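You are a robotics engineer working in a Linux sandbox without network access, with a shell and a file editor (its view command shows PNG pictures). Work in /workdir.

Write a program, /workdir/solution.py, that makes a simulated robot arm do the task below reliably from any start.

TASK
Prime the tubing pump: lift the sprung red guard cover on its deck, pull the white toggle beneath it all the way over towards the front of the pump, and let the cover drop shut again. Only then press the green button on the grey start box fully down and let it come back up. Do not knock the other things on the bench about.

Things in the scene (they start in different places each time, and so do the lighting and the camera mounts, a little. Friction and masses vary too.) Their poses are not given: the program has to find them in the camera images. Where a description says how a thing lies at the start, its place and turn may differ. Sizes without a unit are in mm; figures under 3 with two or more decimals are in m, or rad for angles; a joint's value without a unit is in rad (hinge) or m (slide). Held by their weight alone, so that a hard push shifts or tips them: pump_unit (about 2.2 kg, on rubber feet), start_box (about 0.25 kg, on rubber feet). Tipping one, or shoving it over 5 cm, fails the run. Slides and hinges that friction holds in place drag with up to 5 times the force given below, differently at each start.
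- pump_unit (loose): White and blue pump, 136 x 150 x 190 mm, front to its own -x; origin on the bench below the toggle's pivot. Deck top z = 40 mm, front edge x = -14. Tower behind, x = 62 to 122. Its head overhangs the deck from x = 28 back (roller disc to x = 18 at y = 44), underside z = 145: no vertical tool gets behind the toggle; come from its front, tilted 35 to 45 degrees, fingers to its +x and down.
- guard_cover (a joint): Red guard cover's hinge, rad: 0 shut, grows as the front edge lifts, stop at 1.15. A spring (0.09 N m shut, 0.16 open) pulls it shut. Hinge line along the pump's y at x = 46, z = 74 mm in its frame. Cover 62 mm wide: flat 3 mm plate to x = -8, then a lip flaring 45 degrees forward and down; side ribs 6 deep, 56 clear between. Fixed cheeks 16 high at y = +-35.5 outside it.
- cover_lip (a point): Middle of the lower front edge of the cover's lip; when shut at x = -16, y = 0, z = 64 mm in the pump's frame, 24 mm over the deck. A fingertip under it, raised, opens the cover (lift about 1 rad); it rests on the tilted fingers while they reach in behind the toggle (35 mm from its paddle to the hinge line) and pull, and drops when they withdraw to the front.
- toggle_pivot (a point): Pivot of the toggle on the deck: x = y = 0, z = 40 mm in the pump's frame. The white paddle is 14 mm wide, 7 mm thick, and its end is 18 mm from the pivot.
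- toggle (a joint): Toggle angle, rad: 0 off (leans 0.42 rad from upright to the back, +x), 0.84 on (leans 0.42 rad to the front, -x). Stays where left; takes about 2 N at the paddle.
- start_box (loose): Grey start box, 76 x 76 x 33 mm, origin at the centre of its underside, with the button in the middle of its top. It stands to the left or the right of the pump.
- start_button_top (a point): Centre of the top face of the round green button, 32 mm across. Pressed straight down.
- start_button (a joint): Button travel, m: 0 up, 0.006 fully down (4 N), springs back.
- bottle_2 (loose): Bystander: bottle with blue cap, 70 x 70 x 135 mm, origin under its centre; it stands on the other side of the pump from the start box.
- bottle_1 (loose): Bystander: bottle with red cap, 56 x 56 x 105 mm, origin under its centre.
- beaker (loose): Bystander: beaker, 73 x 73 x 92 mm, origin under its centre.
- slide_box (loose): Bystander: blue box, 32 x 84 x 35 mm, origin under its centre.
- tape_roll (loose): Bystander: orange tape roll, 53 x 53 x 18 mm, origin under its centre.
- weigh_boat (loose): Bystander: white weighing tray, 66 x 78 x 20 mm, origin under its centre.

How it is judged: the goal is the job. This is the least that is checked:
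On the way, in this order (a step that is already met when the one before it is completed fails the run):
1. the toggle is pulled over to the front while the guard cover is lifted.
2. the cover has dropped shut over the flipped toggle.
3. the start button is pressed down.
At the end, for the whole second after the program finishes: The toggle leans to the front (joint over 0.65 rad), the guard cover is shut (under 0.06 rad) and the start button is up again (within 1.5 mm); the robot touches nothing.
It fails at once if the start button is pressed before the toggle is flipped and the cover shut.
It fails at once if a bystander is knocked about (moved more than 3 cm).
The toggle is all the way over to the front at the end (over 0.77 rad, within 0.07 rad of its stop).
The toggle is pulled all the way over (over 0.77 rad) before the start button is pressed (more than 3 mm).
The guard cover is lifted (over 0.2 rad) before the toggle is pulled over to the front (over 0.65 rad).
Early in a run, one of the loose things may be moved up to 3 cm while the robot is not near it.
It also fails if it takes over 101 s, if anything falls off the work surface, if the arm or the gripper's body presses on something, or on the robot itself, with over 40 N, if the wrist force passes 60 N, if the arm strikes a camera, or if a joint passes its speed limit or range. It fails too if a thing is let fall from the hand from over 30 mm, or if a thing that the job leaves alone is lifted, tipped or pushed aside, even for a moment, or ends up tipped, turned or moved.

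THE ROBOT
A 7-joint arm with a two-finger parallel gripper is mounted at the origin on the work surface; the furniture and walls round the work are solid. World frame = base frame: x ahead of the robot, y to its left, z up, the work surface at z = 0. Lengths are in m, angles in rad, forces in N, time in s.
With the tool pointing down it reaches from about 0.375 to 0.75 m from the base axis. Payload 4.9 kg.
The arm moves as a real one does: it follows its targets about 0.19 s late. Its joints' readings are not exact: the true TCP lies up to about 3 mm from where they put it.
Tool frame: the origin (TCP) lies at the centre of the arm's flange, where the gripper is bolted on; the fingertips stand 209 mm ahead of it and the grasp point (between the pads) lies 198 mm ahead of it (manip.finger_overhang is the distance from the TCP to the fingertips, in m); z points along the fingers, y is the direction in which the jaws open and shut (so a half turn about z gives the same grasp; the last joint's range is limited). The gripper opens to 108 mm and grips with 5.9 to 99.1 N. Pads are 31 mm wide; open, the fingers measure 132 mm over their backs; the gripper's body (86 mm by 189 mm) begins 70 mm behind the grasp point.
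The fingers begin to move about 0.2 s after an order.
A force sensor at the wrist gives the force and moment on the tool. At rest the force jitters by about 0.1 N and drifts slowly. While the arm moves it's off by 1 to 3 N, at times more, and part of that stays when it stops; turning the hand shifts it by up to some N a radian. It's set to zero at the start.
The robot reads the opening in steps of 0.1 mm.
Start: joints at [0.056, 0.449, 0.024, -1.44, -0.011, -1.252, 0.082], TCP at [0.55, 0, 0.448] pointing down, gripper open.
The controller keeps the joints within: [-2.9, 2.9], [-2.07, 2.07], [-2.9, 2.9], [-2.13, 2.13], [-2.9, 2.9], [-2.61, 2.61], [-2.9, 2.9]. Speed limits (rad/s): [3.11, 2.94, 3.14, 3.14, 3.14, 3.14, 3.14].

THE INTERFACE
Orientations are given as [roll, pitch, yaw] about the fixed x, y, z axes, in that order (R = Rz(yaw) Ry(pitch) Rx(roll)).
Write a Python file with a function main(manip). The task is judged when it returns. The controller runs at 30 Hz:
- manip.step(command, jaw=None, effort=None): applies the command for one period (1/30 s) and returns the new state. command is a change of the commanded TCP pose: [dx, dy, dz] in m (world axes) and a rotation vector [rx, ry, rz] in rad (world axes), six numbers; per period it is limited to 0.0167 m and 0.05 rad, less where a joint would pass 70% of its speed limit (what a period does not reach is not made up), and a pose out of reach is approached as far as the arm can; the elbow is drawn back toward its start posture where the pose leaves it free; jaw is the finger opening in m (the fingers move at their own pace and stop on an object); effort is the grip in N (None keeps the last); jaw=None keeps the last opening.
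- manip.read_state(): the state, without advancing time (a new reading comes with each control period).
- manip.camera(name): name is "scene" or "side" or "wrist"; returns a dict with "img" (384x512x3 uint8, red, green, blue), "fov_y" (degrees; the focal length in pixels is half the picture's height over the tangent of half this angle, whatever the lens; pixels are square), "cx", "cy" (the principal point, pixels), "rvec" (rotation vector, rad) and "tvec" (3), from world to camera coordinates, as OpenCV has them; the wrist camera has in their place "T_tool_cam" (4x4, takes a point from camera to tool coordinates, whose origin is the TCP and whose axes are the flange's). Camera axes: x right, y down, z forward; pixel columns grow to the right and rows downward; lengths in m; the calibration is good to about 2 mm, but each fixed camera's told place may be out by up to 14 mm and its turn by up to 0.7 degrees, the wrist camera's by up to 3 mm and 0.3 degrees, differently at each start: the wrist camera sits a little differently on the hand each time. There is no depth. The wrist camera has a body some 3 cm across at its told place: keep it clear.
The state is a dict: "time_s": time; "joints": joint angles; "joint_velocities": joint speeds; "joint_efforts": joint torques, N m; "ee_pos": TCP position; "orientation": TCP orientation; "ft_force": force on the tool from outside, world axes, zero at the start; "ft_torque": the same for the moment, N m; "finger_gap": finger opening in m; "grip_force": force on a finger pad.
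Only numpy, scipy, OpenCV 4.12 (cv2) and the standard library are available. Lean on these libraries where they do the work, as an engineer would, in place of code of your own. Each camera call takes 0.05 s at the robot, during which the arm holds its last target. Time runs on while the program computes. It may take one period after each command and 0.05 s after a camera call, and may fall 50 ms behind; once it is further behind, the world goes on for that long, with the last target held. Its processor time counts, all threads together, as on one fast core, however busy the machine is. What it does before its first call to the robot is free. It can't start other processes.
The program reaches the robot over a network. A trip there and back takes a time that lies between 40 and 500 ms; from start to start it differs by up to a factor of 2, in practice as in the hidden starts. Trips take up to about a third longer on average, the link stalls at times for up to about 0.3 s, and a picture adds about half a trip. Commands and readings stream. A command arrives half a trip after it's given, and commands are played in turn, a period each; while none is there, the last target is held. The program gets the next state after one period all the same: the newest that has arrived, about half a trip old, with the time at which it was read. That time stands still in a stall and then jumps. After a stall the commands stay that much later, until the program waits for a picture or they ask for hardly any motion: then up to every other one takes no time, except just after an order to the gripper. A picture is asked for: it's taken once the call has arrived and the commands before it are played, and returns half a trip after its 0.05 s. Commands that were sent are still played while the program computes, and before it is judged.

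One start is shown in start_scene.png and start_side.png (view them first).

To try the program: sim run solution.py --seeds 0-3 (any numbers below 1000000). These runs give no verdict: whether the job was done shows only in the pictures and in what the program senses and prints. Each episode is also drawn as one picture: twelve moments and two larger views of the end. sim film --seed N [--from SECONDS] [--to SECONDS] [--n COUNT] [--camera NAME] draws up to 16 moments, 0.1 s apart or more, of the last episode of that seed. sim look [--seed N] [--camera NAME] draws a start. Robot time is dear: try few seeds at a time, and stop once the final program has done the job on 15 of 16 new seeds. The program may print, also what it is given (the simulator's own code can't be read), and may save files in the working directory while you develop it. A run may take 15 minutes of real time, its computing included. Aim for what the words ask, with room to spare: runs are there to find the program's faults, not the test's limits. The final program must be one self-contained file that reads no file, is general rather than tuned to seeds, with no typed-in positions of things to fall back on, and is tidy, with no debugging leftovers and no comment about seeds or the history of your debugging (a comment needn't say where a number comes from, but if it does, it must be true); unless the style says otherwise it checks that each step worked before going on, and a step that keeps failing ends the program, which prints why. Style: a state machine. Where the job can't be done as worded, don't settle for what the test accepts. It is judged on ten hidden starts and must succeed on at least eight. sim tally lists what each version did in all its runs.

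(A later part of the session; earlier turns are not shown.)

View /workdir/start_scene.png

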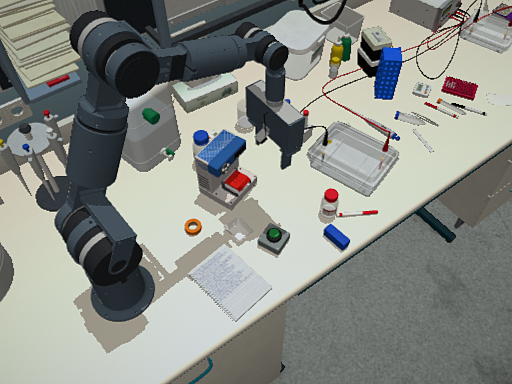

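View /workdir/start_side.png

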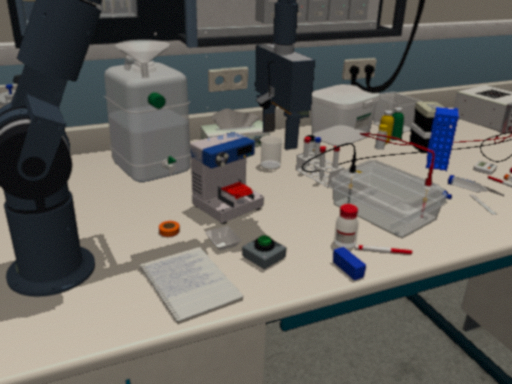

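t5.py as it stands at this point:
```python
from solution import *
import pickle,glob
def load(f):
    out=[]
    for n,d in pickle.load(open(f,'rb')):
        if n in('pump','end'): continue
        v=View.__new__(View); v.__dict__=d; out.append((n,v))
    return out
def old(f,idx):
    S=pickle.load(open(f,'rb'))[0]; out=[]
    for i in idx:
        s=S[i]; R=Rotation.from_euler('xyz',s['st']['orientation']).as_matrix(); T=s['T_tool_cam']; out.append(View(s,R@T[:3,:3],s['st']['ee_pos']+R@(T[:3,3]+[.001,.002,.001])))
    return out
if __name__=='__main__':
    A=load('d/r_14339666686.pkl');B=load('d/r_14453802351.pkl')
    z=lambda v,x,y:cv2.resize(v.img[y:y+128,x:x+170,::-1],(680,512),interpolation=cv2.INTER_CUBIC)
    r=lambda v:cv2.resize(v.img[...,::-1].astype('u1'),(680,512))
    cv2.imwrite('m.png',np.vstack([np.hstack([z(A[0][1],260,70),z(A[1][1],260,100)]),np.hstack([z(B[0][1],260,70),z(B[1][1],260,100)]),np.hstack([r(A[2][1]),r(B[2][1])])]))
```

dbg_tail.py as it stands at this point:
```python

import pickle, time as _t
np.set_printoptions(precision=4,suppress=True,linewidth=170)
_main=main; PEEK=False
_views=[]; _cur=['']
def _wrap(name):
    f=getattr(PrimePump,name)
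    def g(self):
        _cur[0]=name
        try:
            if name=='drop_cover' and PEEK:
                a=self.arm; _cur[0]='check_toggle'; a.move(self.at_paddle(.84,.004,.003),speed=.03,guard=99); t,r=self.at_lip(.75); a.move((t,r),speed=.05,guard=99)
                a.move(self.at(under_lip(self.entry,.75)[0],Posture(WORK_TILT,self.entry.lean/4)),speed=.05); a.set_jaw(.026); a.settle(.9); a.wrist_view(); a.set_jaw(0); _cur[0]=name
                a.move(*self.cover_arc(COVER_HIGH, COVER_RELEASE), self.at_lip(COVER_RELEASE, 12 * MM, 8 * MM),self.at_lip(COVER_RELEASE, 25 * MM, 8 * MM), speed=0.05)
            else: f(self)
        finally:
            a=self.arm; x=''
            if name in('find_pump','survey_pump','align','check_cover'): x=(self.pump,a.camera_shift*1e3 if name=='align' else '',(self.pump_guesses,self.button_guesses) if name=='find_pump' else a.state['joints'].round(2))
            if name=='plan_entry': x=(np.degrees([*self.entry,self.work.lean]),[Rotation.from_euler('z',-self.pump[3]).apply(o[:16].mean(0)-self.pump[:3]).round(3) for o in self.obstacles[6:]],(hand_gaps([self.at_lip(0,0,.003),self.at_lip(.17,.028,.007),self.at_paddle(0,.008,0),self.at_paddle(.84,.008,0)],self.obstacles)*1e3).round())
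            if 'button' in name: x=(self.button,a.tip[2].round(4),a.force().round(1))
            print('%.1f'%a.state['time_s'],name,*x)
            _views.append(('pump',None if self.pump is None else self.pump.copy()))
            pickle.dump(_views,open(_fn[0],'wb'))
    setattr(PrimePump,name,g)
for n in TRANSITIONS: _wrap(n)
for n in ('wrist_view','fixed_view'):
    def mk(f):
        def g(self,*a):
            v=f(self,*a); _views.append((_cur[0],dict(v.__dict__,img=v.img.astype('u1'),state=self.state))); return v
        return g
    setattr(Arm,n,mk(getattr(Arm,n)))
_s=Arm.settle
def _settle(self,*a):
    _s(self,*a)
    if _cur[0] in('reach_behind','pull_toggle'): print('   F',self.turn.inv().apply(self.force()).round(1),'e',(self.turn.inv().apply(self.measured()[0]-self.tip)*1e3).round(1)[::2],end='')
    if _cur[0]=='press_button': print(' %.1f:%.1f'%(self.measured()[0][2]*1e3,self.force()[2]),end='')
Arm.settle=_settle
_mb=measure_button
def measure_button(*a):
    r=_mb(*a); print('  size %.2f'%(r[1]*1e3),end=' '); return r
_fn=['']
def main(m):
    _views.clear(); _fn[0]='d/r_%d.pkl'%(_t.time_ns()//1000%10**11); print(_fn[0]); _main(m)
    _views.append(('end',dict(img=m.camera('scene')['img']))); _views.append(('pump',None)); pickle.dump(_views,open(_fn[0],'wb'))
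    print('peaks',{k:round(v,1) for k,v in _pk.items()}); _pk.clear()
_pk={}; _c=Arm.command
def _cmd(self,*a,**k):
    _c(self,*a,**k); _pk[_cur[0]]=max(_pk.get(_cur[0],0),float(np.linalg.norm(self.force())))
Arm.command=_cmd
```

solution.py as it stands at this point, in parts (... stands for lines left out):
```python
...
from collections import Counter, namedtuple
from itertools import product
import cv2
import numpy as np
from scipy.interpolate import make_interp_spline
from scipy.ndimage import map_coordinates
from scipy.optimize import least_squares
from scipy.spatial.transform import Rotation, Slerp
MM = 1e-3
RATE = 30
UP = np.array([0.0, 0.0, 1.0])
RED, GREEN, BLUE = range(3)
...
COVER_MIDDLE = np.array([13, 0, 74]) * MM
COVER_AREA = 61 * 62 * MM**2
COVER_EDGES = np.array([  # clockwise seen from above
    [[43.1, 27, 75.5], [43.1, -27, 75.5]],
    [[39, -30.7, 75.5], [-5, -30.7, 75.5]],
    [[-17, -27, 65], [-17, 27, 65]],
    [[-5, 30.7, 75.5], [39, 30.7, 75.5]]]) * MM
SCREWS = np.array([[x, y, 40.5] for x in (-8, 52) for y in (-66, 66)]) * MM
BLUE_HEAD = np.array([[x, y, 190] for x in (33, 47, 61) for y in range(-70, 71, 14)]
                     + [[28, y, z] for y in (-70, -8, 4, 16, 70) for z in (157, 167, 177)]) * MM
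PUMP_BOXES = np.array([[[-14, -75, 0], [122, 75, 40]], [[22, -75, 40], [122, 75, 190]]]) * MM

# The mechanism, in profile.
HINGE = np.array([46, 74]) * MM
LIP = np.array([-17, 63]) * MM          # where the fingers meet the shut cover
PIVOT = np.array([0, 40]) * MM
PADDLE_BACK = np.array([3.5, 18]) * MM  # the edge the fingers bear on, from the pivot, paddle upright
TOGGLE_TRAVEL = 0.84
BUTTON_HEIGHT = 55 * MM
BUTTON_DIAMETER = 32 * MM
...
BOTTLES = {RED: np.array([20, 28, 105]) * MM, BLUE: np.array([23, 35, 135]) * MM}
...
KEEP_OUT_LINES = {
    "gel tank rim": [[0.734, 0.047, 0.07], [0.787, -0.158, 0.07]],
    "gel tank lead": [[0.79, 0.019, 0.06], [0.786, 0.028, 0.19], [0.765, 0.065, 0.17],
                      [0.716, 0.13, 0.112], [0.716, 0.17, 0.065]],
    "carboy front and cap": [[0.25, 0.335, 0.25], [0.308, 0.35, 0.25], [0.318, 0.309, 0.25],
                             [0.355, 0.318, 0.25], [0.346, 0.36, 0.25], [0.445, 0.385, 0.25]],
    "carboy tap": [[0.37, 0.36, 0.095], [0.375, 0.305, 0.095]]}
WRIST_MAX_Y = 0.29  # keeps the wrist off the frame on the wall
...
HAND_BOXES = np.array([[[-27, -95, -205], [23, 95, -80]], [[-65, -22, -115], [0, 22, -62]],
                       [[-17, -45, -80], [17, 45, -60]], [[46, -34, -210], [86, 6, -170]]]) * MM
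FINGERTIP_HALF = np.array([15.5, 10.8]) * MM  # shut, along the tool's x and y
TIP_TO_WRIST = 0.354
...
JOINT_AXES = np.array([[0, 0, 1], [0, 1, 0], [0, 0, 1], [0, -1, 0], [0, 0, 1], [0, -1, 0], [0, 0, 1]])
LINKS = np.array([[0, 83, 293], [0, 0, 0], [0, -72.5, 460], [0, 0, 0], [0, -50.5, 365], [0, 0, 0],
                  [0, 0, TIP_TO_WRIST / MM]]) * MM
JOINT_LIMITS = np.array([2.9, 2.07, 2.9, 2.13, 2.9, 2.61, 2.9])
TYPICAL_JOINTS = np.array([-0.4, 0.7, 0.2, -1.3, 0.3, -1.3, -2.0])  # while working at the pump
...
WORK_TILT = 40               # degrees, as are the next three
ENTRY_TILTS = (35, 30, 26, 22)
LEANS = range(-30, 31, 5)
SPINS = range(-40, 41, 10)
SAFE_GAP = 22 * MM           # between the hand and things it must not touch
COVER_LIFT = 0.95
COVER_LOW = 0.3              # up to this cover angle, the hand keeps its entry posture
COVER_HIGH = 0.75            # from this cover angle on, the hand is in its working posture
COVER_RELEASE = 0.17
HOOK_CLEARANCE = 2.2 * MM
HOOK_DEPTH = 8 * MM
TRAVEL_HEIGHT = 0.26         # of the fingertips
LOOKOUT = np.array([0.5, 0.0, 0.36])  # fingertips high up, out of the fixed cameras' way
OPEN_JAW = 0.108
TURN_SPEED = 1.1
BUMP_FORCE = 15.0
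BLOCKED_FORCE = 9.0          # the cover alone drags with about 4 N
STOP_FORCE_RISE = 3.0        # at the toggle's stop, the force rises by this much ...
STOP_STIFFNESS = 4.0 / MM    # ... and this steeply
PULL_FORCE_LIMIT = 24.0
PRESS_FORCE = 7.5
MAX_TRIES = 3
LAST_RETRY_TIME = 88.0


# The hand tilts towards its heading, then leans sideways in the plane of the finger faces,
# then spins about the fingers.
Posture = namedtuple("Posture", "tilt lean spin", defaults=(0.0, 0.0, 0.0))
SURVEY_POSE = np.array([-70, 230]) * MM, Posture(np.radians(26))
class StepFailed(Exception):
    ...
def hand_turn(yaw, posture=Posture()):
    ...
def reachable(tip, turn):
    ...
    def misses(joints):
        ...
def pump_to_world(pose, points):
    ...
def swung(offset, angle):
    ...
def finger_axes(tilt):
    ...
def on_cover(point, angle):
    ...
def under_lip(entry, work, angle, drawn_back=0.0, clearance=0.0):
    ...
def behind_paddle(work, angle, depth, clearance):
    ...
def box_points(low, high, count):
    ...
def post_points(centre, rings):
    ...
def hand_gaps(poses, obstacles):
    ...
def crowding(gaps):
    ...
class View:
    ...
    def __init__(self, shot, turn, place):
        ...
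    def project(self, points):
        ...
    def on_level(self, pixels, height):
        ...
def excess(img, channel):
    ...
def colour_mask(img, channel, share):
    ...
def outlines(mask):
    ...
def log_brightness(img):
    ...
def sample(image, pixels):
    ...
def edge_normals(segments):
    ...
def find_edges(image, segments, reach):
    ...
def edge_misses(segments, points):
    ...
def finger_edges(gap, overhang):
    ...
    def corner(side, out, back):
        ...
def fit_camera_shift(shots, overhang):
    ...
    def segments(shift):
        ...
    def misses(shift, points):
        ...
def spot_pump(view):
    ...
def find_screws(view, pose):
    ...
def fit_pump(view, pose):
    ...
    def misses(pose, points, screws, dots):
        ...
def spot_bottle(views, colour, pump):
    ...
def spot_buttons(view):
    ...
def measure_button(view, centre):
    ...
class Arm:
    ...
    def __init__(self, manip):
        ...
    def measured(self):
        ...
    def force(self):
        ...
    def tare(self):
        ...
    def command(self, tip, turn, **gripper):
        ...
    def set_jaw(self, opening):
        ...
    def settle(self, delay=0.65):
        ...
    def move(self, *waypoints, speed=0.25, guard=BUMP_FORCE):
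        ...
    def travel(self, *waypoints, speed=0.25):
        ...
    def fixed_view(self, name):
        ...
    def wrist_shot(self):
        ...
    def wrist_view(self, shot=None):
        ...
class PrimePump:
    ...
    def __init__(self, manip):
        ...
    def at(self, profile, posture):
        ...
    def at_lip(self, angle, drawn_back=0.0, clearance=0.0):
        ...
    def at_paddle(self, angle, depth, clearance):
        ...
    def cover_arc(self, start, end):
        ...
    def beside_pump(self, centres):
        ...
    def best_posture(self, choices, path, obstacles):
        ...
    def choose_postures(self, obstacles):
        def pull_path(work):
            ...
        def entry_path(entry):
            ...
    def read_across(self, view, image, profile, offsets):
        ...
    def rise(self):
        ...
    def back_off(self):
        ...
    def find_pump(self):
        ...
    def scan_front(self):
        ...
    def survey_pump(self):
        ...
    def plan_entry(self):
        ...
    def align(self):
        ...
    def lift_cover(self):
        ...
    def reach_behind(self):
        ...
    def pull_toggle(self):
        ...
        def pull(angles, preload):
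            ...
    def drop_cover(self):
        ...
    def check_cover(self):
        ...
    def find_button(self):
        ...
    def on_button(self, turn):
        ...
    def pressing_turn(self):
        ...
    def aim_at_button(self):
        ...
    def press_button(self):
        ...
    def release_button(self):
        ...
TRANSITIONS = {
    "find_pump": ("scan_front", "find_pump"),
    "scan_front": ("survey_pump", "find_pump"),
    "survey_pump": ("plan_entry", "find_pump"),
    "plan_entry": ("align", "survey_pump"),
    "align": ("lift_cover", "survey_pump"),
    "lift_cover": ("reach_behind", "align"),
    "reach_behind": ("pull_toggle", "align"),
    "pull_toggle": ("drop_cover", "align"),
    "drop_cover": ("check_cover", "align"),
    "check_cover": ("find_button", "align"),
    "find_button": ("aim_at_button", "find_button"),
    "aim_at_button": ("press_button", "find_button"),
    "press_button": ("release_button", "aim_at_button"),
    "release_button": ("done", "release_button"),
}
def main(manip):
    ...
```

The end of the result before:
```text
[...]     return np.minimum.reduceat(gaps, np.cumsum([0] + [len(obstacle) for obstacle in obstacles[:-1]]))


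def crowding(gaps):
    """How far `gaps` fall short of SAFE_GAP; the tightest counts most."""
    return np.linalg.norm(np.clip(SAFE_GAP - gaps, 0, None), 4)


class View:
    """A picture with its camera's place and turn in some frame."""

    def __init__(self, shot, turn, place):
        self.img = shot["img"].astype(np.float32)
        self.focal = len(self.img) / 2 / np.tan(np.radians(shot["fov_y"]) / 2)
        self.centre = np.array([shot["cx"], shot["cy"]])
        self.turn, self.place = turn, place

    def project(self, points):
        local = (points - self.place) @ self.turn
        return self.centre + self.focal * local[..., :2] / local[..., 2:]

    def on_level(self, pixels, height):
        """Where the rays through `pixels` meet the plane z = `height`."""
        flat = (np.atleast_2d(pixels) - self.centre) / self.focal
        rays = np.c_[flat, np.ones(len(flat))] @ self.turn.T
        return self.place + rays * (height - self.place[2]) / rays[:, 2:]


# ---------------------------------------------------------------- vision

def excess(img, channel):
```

```bash
cd /workdir; python3 - <<'E'
s=open('solution.py').read()
a="PUMP_BOXES = np.array([[[-14, -75, 0], [122, 75, 40]], [[22, -75, 40], [122, 75, 190]]]) * MM"
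assert a in s
s=s.replace(a,"""PUMP_BOXES = np.array([[[-14, -75, 0], [122, 75, 40]],           # deck
                       [[62, -75, 40], [122, 75, 145]],          # tower
                       [[22, -75, 145], [122, 75, 190]]]) * MM   # head""")
open('solution.py','w').write(s)
E
sim run solution.py --seeds 1000-1007
```

```text
seed 1000: ran (57.99 s, 0.48 s of it while the program computed)
  peaks (forces smoothed over 0.04 s; joint_speed as a share of its limit): {'wrist_N': 9.8, 'joint_speed': 0.37}
  printed:
    Done: toggle at its front stop, cover shut, start button pressed and up again.
seed 1001: ran (62.45 s, 0.52 s of it while the program computed)
  peaks (forces smoothed over 0.04 s; joint_speed as a share of its limit): {'wrist_N': 9.75, 'joint_speed': 0.44}
  printed:
    Done: toggle at its front stop, cover shut, start button pressed and up again.
seed 1002: ran (62.54 s, 0.53 s of it while the program computed)
  peaks (forces smoothed over 0.04 s; joint_speed as a share of its limit): {'wrist_N': 12.42, 'joint_speed': 0.33}
  printed:
    Done: toggle at its front stop, cover shut, start button pressed and up again.
seed 1003: ran (58.08 s, 0.47 s of it while the program computed)
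  peaks (forces smoothed over 0.04 s; joint_speed as a share of its limit): {'wrist_N': 11.49, 'joint_speed': 0.35}
  printed:
    Done: toggle at its front stop, cover shut, start button pressed and up again.
seed 1004: ran (62.48 s, 0.5 s of it while the program computed)
  peaks (forces smoothed over 0.04 s; joint_speed as a share of its limit): {'wrist_N': 13.16, 'joint_speed': 0.33}
  printed:
    Done: toggle at its front stop, cover shut, start button pressed and up again.
seed 1005: ran (60.85 s, 0.39 s of it while the program computed)
  peaks (forces smoothed over 0.04 s; joint_speed as a share of its limit): {'wrist_N': 11.43, 'joint_speed': 0.33}
  printed:
    Done: toggle at its front stop, cover shut, start button pressed and up again.
seed 1006: ran (53.41 s, 0.46 s of it while the program computed)
  peaks (forces smoothed over 0.04 s; joint_speed as a share of its limit): {'wrist_N': 9.53, 'joint_speed': 0.45}
  printed:
    Done: toggle at its front stop, cover shut, start button pressed and up again.
seed 1007: ran (23.17 s, 0.1 s of it while the program computed)
  peaks (forces smoothed over 0.04 s; joint_speed as a share of its limit): {'wrist_N': 2.33, 'joint_speed': 0.33}
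  printed:
    plan_entry failed (try 1): there is no room for the hand before the pump
    plan_entry failed (try 2): there is no room for the hand before the pump
    plan_entry failed (try 3): there is no room for the hand before the pump
    Giving up at plan_entry: there is no room for the hand before the pump.
seed 1000 drawn, picture: /workdir/pics/film_41_1000.png
seed 1001 drawn, picture: /workdir/pics/film_41_1001.png
seed 1002 drawn, picture: /workdir/pics/film_41_1002.png
seed 1003 drawn, picture: /workdir/pics/film_41_1003.png
seed 1004 drawn, picture: /workdir/pics/film_41_1004.png
seed 1005 drawn, picture: /workdir/pics/film_41_1005.png
seed 1006 drawn, picture: /workdir/pics/film_41_1006.png
seed 1007 drawn, picture: /workdir/pics/film_41_1007.png
8 run
```

```bash
cd /workdir; mv d/r_* d/old; sed -i 's/obstacles\[6:\]/obstacles[7:]/; s/if name==.plan_entry.:/if name=="plan_entry" and self.entry:/' dbg_tail.py; cat solution.py dbg_tail.py | sed 's/^MAX_TRIES = 3/MAX_TRIES = 1/' > dbg.py; sim run dbg.py --seeds 1007; cat > t15.py <<'E'
from t5 import *
f=sorted(glob.glob('d/r_*'))[0]; L=load(f); p=[d for n,d in pickle.load(open(f,'rb')) if n=='pump'][2]
V=[v for n,v in L if n=='plan_entry']
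for c in BOTTLES:
    b=spot_bottle(V,c,p); print(None if b is None else Rotation.from_euler('z',-p[3]).apply(b[:16].mean(0)-p[:3]))
cv2.imwrite('m.png',np.hstack([v.img[...,::-1] for v in [L[0][1]]+V]))
E
python3 t15.py
```

View /workdir/m.png

```text
seed 1007: ran (17.46 s, 0.06 s of it while the program computed)
  peaks (forces smoothed over 0.04 s; joint_speed as a share of its limit): {'wrist_N': 1.18, 'joint_speed': 0.33}
  printed:
    d/r_17554216896.pkl
    4.1 find_pump [ 0.5282 -0.0536  0.      1.5708]  ([(np.float32(0.7532266), array([ 0.5386, -0.0547,  0.    ,  1.4661]))], [array([0.4436, 0.2321, 0.055 ])])
    9.7 scan_front
    13.6 survey_pump [ 0.5416 -0.0412  0.0032  1.4306]  [-0.55  0.55  0.2  -1.34  0.32 -1.44 -2.01]
    13.6 plan_entry
    plan_entry failed (try 1): there is no room for the hand before the pump
    Giving up at plan_entry: there is no room for the hand before the pump.
    peaks {'find_pump': 2.3, 'scan_front': 2.1, 'survey_pump': 1.8, 'plan_entry': 0.4}
seed 1007 drawn, picture: /workdir/pics/film_42_1007.png
1 run
None
None
```

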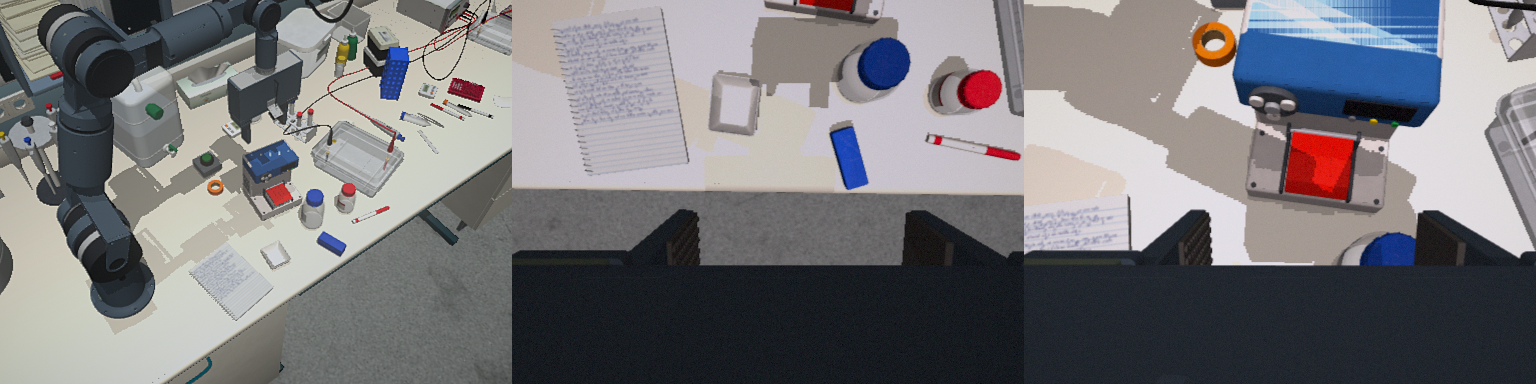

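```bash
cd /workdir; cat > t15.py <<'E'
from t5 import *
np.set_printoptions(precision=3,suppress=True,linewidth=160)
f=sorted(glob.glob('d/r_*'))[0]; L=load(f); p=[d for n,d in pickle.load(open(f,'rb')) if n=='pump'][2]
V=[v for n,v in L if n=='plan_entry']
for v in V: v.img=v.img.astype('f4')
j=PrimePump.__new__(PrimePump); j.pump=p
B=[spot_bottle(V,c,p) for c in BOTTLES]
for b in B: print(Rotation.from_euler('z',-p[3]).apply(b[:16].mean(0)-p[:3]))
O=[pump_to_world(p, box_points(*x, 8)) for x in PUMP_BOXES]+B
for t in (40,35):
  for l in range(-45,-14,5):
    w=Posture(*np.radians([t,l,0])); P=[j.at(*behind_paddle(w,a,HOOK_DEPTH,0)) for a in (0,.84)]; print(t,l,(hand_gaps(P,O)*1e3).round(),[bool(reachable(*x)) for x in P])
w=Posture(*np.radians([40,-35,0])); r=[]
for c in product((35,30,26,22),range(-50,31,5),range(-90,91,10)):
    e=Posture(*np.radians(c)); P=[j.at(*under_lip(e,w,0,b*MM,3*MM)) for b in(0,45,90)]+[j.at(*under_lip(e,w,a)) for a in(.3,.45,.6,.75)]; g=hand_gaps(P,O); r.append((g.min(),c,g,P))
for g,c,G,P in sorted(r,key=lambda x:-x[0])[:25]: print(c,(G*1e3).round(),all(reachable(*x) for x in P))
E
python3 t15.py
```

```text
[-0.087 -0.193  0.102]
[-0.078 -0.071  0.132]
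40 -45 [ 12.  18.  28. 124.  28.] [False, False]
40 -40 [ 13.  22.  28. 108.  19.] [False, False]
40 -35 [17. 26. 28. 99. 14.] [False, False]
40 -30 [22. 26. 28. 91.  5.] [False, False]
40 -25 [27. 30. 28. 86.  0.] [False, False]
40 -20 [27. 36. 28. 82. -5.] [True, True]
40 -15 [29. 36. 28. 78. -8.] [True, True]
35 -45 [ 11.  18.  23. 125.  27.] [False, False]
35 -40 [ 13.  19.  23. 110.  21.] [False, False]
35 -35 [ 18.  25.  23. 102.  13.] [False, False]
35 -30 [23. 27. 23. 91.  8.] [False, False]
35 -25 [27. 27. 23. 86.  3.] [False, True]
35 -20 [27. 31. 23. 81.  1.] [True, True]
35 -15 [31. 35. 23. 77. -5.] [True, True]
(35, -40, -40) [ 31.  50.  30. 110.  30.] False
(26, -40, -30) [ 28.  50.  31. 112.  30.] False
(35, -45, -40) [ 28.  50.  31. 118.  32.] False
(35, -35, -40) [ 34.  50.  29. 101.  28.] False
(22, -35, -20) [ 28.  50.  34. 111.  27.] False
(22, -35, 10) [ 28.  50.  35. 119.  27.] False
(22, -35, 20) [ 28.  48.  35. 119.  27.] False
(22, -35, 30) [ 28.  37.  30. 116.  27.] False
(26, -35, -30) [ 30.  50.  26. 102.  26.] False
(30, -45, -40) [ 31.  50.  26. 120.  33.] False
(30, -40, -30) [ 26.  50.  34. 109.  30.] False
(26, -45, -30) [ 26.  50.  29. 121.  34.] False
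(35, -50, -40) [ 25.  50.  31. 121.  35.] False
(22, -40, -30) [ 30.  50.  25. 115.  31.] False
(26, -35, 0) [ 28.  50.  38. 116.  25.] False
(26, -35, 10) [ 28.  50.  38. 116.  25.] False
(26, -35, 30) [ 28.  38.  31. 113.  25.] False
(26, -35, -20) [ 28.  50.  38. 107.  25.] False
(26, -35, 20) [ 28.  46.  38. 116.  25.] False
(22, -35, 0) [ 28.  50.  35. 118.  25.] False
(30, -35, -30) [ 28.  50.  33. 106.  25.] False
(22, -50, -30) [ 25.  50.  27. 121.  35.] False
(35, -40, -30) [ 24.  50.  38. 108.  29.] False
(30, -45, -30) [ 24.  50.  36. 120.  33.] False
(22, -35, -10) [ 28.  50.  35. 113.  24.] False
```

```bash
cd /workdir; sim run solution.py --seeds 1008-1015; sim tally solution.py; python3 -c "
import cv2,numpy as np,glob,os
o=[]
for s in range(1000,1016):
    f=min(glob.glob(f'pics/film_*_{s}.png'),key=os.path.getmtime); a=cv2.imread(f)
    o.append(cv2.putText(np.hstack([cv2.resize(a[50:190,90:240],(246,230)),cv2.resize(a[500:640,990:1140],(246,230))]),str(s),(4,222),0,.6,(0,0,255),2))
cv2.imwrite('m.png',np.vstack([np.hstack(o[i:i+4]) for i in range(0,16,4)]))"
```

View /workdir/m.png

```text
seed 1008: ran (64.44 s, 0.49 s of it while the program computed)
  peaks (forces smoothed over 0.04 s; joint_speed as a share of its limit): {'wrist_N': 9.73, 'joint_speed': 0.33}
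  printed:
    Done: toggle at its front stop, cover shut, start button pressed and up again.
seed 1009: ran (61.63 s, 0.49 s of it while the program computed)
  peaks (forces smoothed over 0.04 s; joint_speed as a share of its limit): {'wrist_N': 10.5, 'joint_speed': 0.33}
  printed:
    Done: toggle at its front stop, cover shut, start button pressed and up again.
seed 1010: ran (57.13 s, 0.43 s of it while the program computed)
  peaks (forces smoothed over 0.04 s; joint_speed as a share of its limit): {'wrist_N': 10.75, 'joint_speed': 0.42}
  printed:
    Done: toggle at its front stop, cover shut, start button pressed and up again.
seed 1011: ran (57.25 s, 0.45 s of it while the program computed)
  peaks (forces smoothed over 0.04 s; joint_speed as a share of its limit): {'wrist_N': 9.41, 'joint_speed': 0.35}
  printed:
    Done: toggle at its front stop, cover shut, start button pressed and up again.
seed 1012: ran (57.63 s, 0.57 s of it while the program computed)
  peaks (forces smoothed over 0.04 s; joint_speed as a share of its limit): {'wrist_N': 10.25, 'joint_speed': 0.33}
  printed:
    Done: toggle at its front stop, cover shut, start button pressed and up again.
seed 1013: ran (54.11 s, 0.44 s of it while the program computed)
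  peaks (forces smoothed over 0.04 s; joint_speed as a share of its limit): {'wrist_N': 11.6, 'joint_speed': 0.39}
  printed:
    Done: toggle at its front stop, cover shut, start button pressed and up again.
seed 1014: ran (61.1 s, 0.51 s of it while the program computed)
  peaks (forces smoothed over 0.04 s; joint_speed as a share of its limit): {'wrist_N': 13.22, 'joint_speed': 0.39}
  printed:
    Done: toggle at its front stop, cover shut, start button pressed and up again.
seed 1015: ran (58.7 s, 0.44 s of it while the program computed)
  peaks (forces smoothed over 0.04 s; joint_speed as a share of its limit): {'wrist_N': 12.67, 'joint_speed': 0.42}
  printed:
    Done: toggle at its front stop, cover shut, start button pressed and up again.
seed 1008 drawn, picture: /workdir/pics/film_50_1008.png
seed 1009 drawn, picture: /workdir/pics/film_50_1009.png
seed 1010 drawn, picture: /workdir/pics/film_50_1010.png
seed 1011 drawn, picture: /workdir/pics/film_50_1011.png
seed 1012 drawn, picture: /workdir/pics/film_50_1012.png
seed 1013 drawn, picture: /workdir/pics/film_50_1013.png
seed 1014 drawn, picture: /workdir/pics/film_50_1014.png
seed 1015 drawn, picture: /workdir/pics/film_50_1015.png
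8 run
versions 1-1: 1 runs
version 2, probe1.py: 1 runs, on seeds 1; peak wrist force 47 N, highest fall 0 mm, largest shift of a thing to be left alone 0 mm
version 3, probe1.py: 1 runs, on seeds 1; peak wrist force 1 N, highest fall 0 mm, largest shift of a thing to be left alone 0 mm
version 4, probe2.py: 1 runs, on seeds 1; peak wrist force 12 N, highest fall 0 mm, largest shift of a thing to be left alone 0 mm
version 5, dbg.py: 4 runs, on seeds 2-5; peak wrist force 16 N, highest fall 0 mm, largest shift of a thing to be left alone 3 mm
version 6, dbg.py: 8 runs, on seeds 14,18,31-32,35,37,41,44; peak wrist force 44 N, highest fall 0 mm, largest shift of a thing to be left alone 3 mm
version 7, probe3.py: 1 runs, on seeds 1; peak wrist force 1 N, highest fall 0 mm, largest shift of a thing to be left alone 0 mm
version 8, dbg.py: 4 runs, on seeds 32,37,66,122; peak wrist force 39 N, highest fall 0 mm, largest shift of a thing to be left alone 8 mm
version 9, dbg.py: 6 runs, on seeds 14,17,35,42,94,122; peak wrist force 14 N, highest fall 0 mm, largest shift of a thing to be left alone 3 mm
version 10, dbg.py: 4 runs, on seeds 11,17,110,130; peak wrist force 16 N, highest fall 0 mm, largest shift of a thing to be left alone 3 mm
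version 11, dbg.py: 2 runs, on seeds 11,110; peak wrist force 13 N, highest fall 0 mm, largest shift of a thing to be left alone 3 mm
version 12, solution.py as it stands: 16 runs, on seeds 1000-1015; peak wrist force 13 N, highest fall 0 mm, largest shift of a thing to be left alone 3 mm
version 13, dbg.py: 1 runs, on seeds 1007; peak wrist force 1 N, highest fall 0 mm, largest shift of a thing to be left alone 0 mm
```

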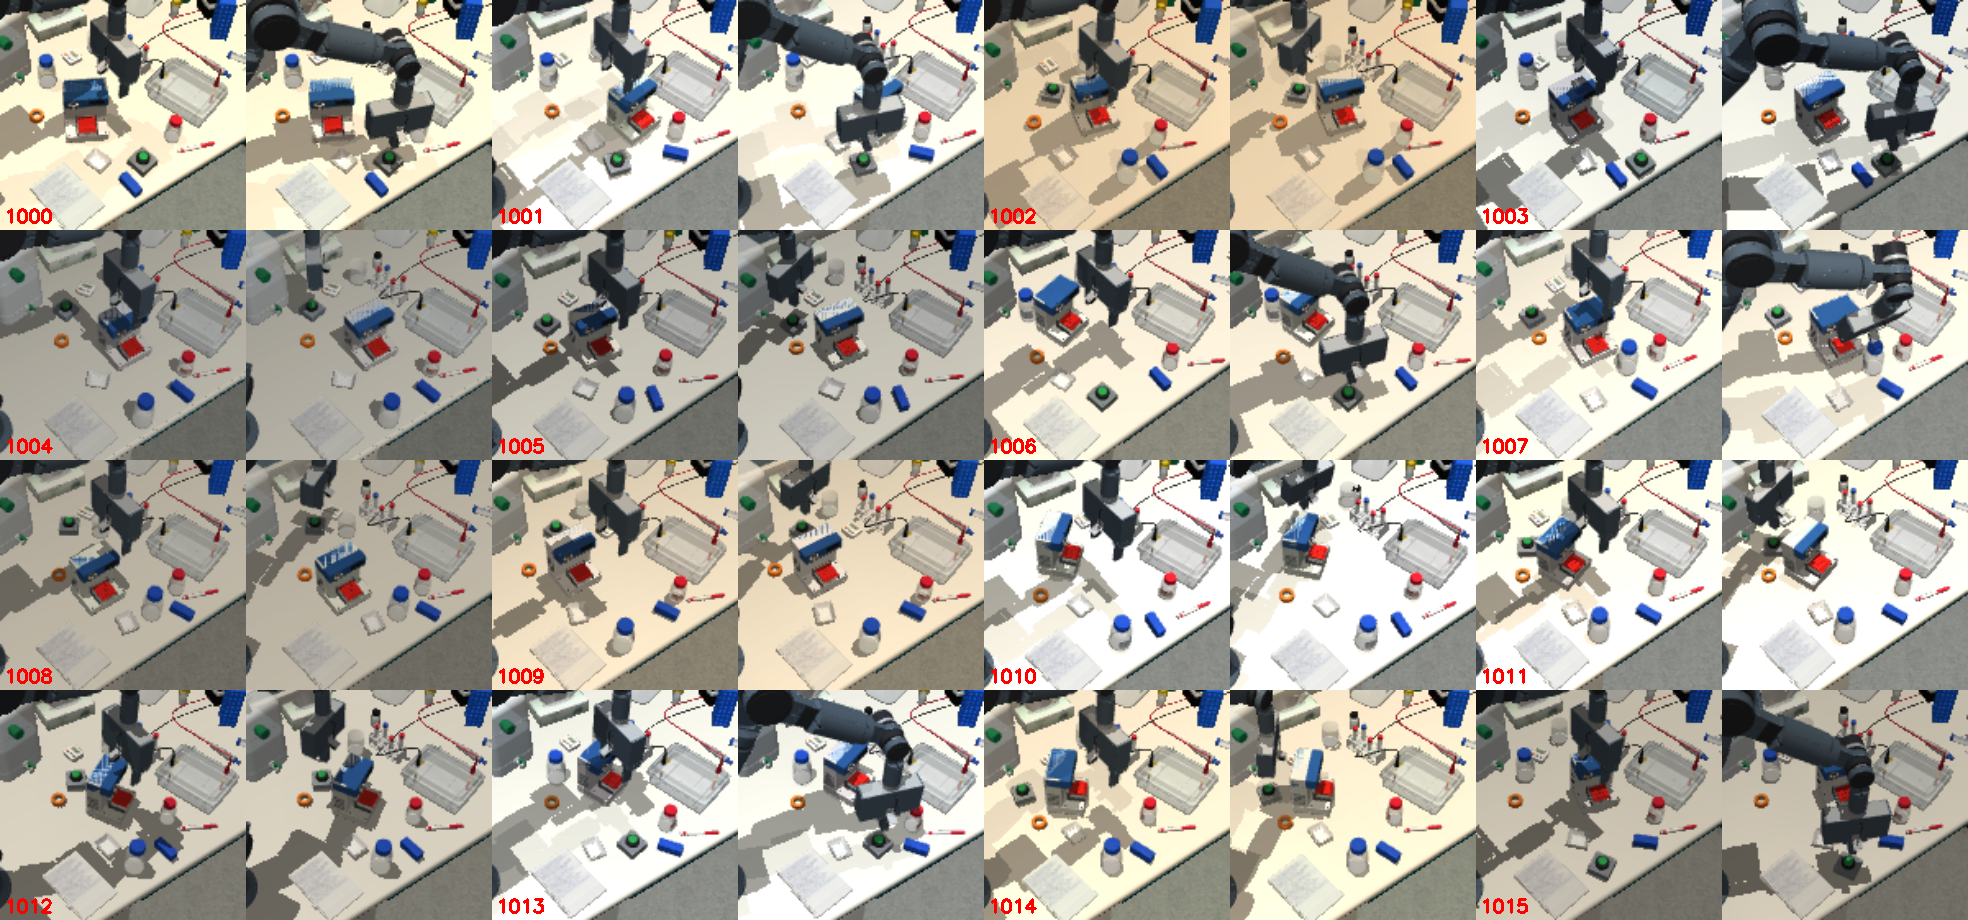

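```bash
cd /workdir; cat > t16.py <<'E'
import pickle,cv2,numpy as np
o=[]
for f in ('d/old/r_17242143130.pkl','d/old/r_17242143191.pkl'):
    L=pickle.load(open(f,'rb')); a,b=[x[90:290,150:390,::-1].astype('f4') for x in (L[0][1]['img'],L[-2][1]['img'])]; g=np.median(a/(b+1e-3),axis=(0,1))
    o.append(cv2.resize(np.hstack([a,b,np.clip(128+(a-g*b)*4,0,255)]).astype('u1'),None,fx=2.7,fy=2.7,interpolation=cv2.INTER_CUBIC))
cv2.imwrite('m.png',np.vstack(o))
E
python3 t16.py
```

View /workdir/m.png

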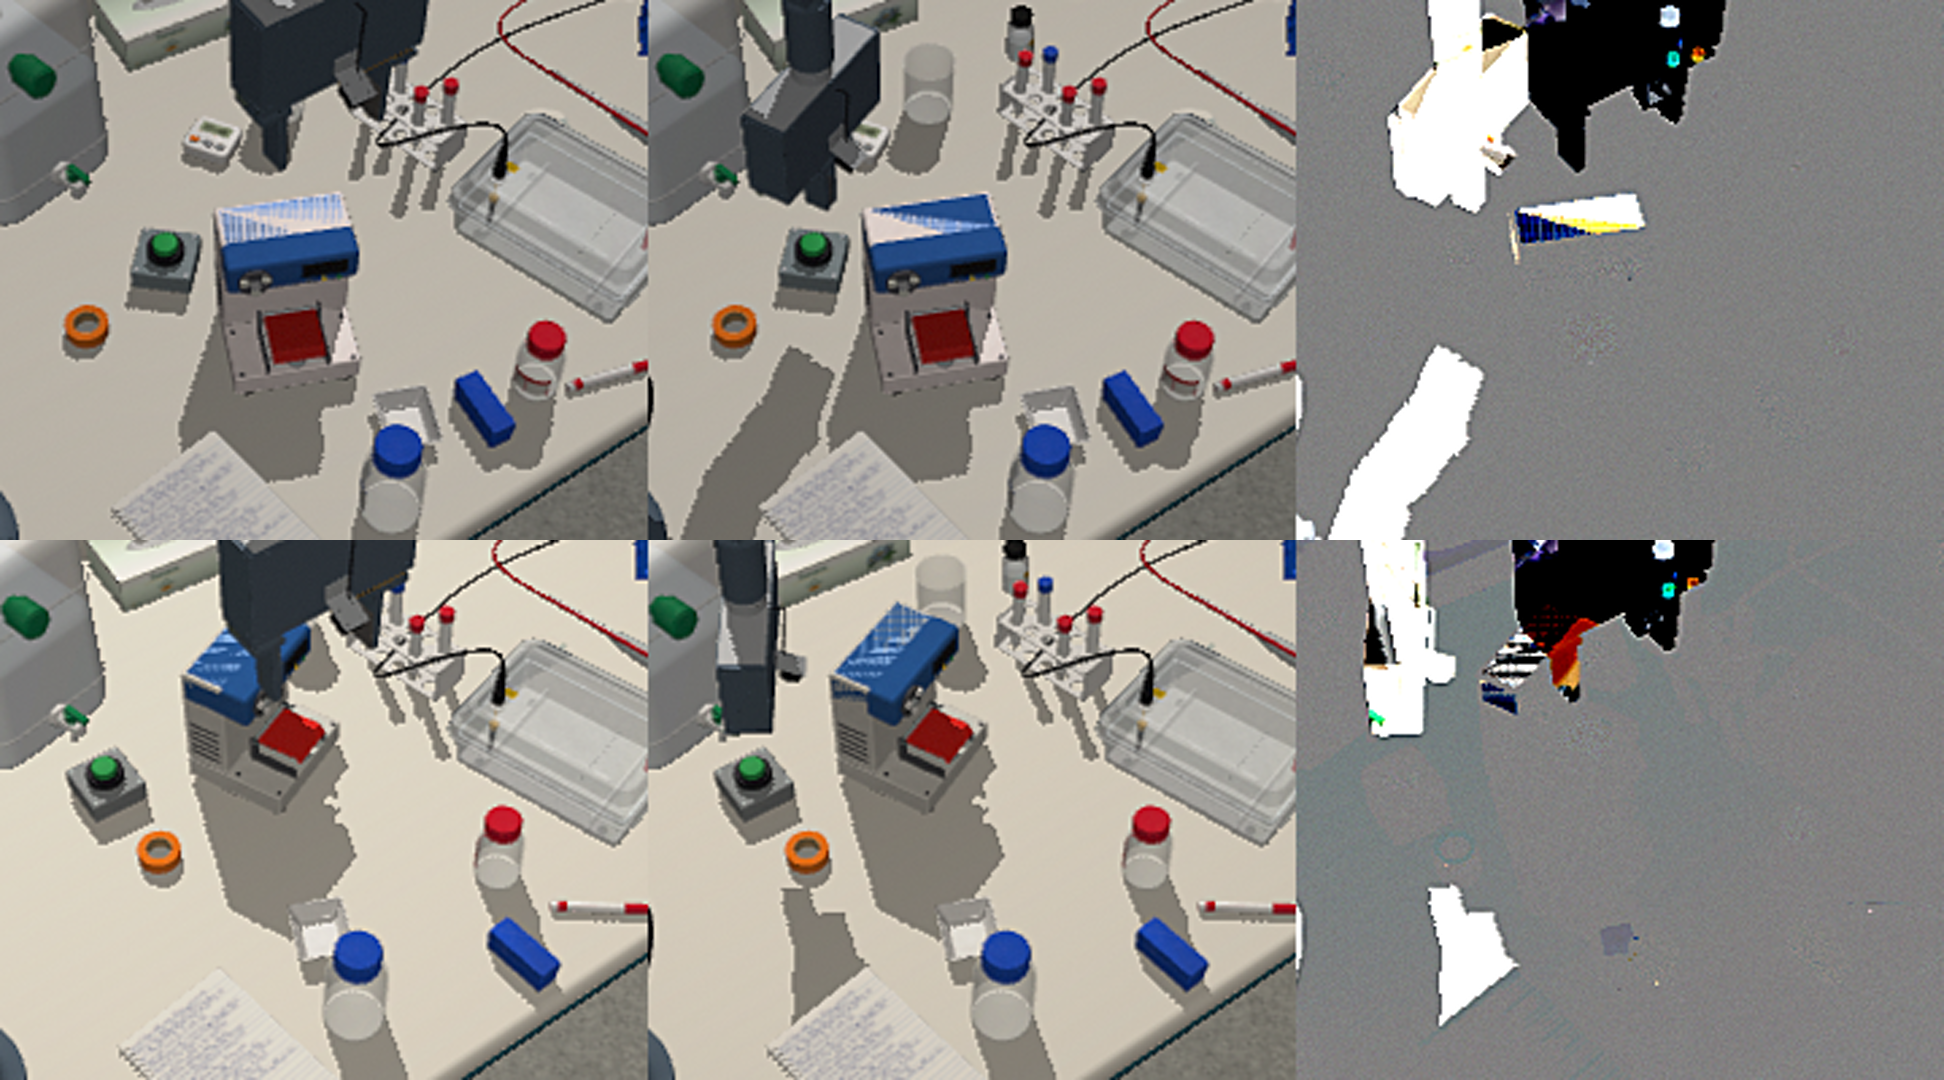

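```bash
cd /workdir; printf 'def main(m):\n    for _ in range(450): m.step([0]*6)\n' > idle.py; sim run idle.py --seeds 11,110; sim tally | tail -2
```

```text
seed 11: ran (16.51 s)
  peaks (forces smoothed over 0.04 s; joint_speed as a share of its limit): {'wrist_N': 0.02, 'joint_speed': 0.0}
seed 110: ran (16.42 s)
  peaks (forces smoothed over 0.04 s; joint_speed as a share of its limit): {'wrist_N': 0.02, 'joint_speed': 0.0}
seed 11 drawn, picture: /workdir/pics/film_52_11.png
seed 110 drawn, picture: /workdir/pics/film_52_110.png
2 run
version 13, dbg.py: 1 runs, on seeds 1007; peak wrist force 1 N, highest fall 0 mm, largest shift of a thing to be left alone 0 mm
version 14, idle.py: 2 runs, on seeds 11,110; peak wrist force 0 N, highest fall 0 mm, largest shift of a thing to be left alone 3 mm
```

```bash
cd /workdir; mkdir -p dev; for f in *.py m.png m2.png d; do [ "$f" = solution.py ] || mv "$f" dev/; done; rm -rf __pycache__; grep -niE "seed|open\(|pickle|debug" solution.py; wc -l solution.py; sim tally solution.py | grep "as it stands"
```

```text
797 solution.py
version 12, solution.py as it stands: 16 runs, on seeds 1000-1015; peak wrist force 13 N, highest fall 0 mm, largest shift of a thing to be left alone 3 mm
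```

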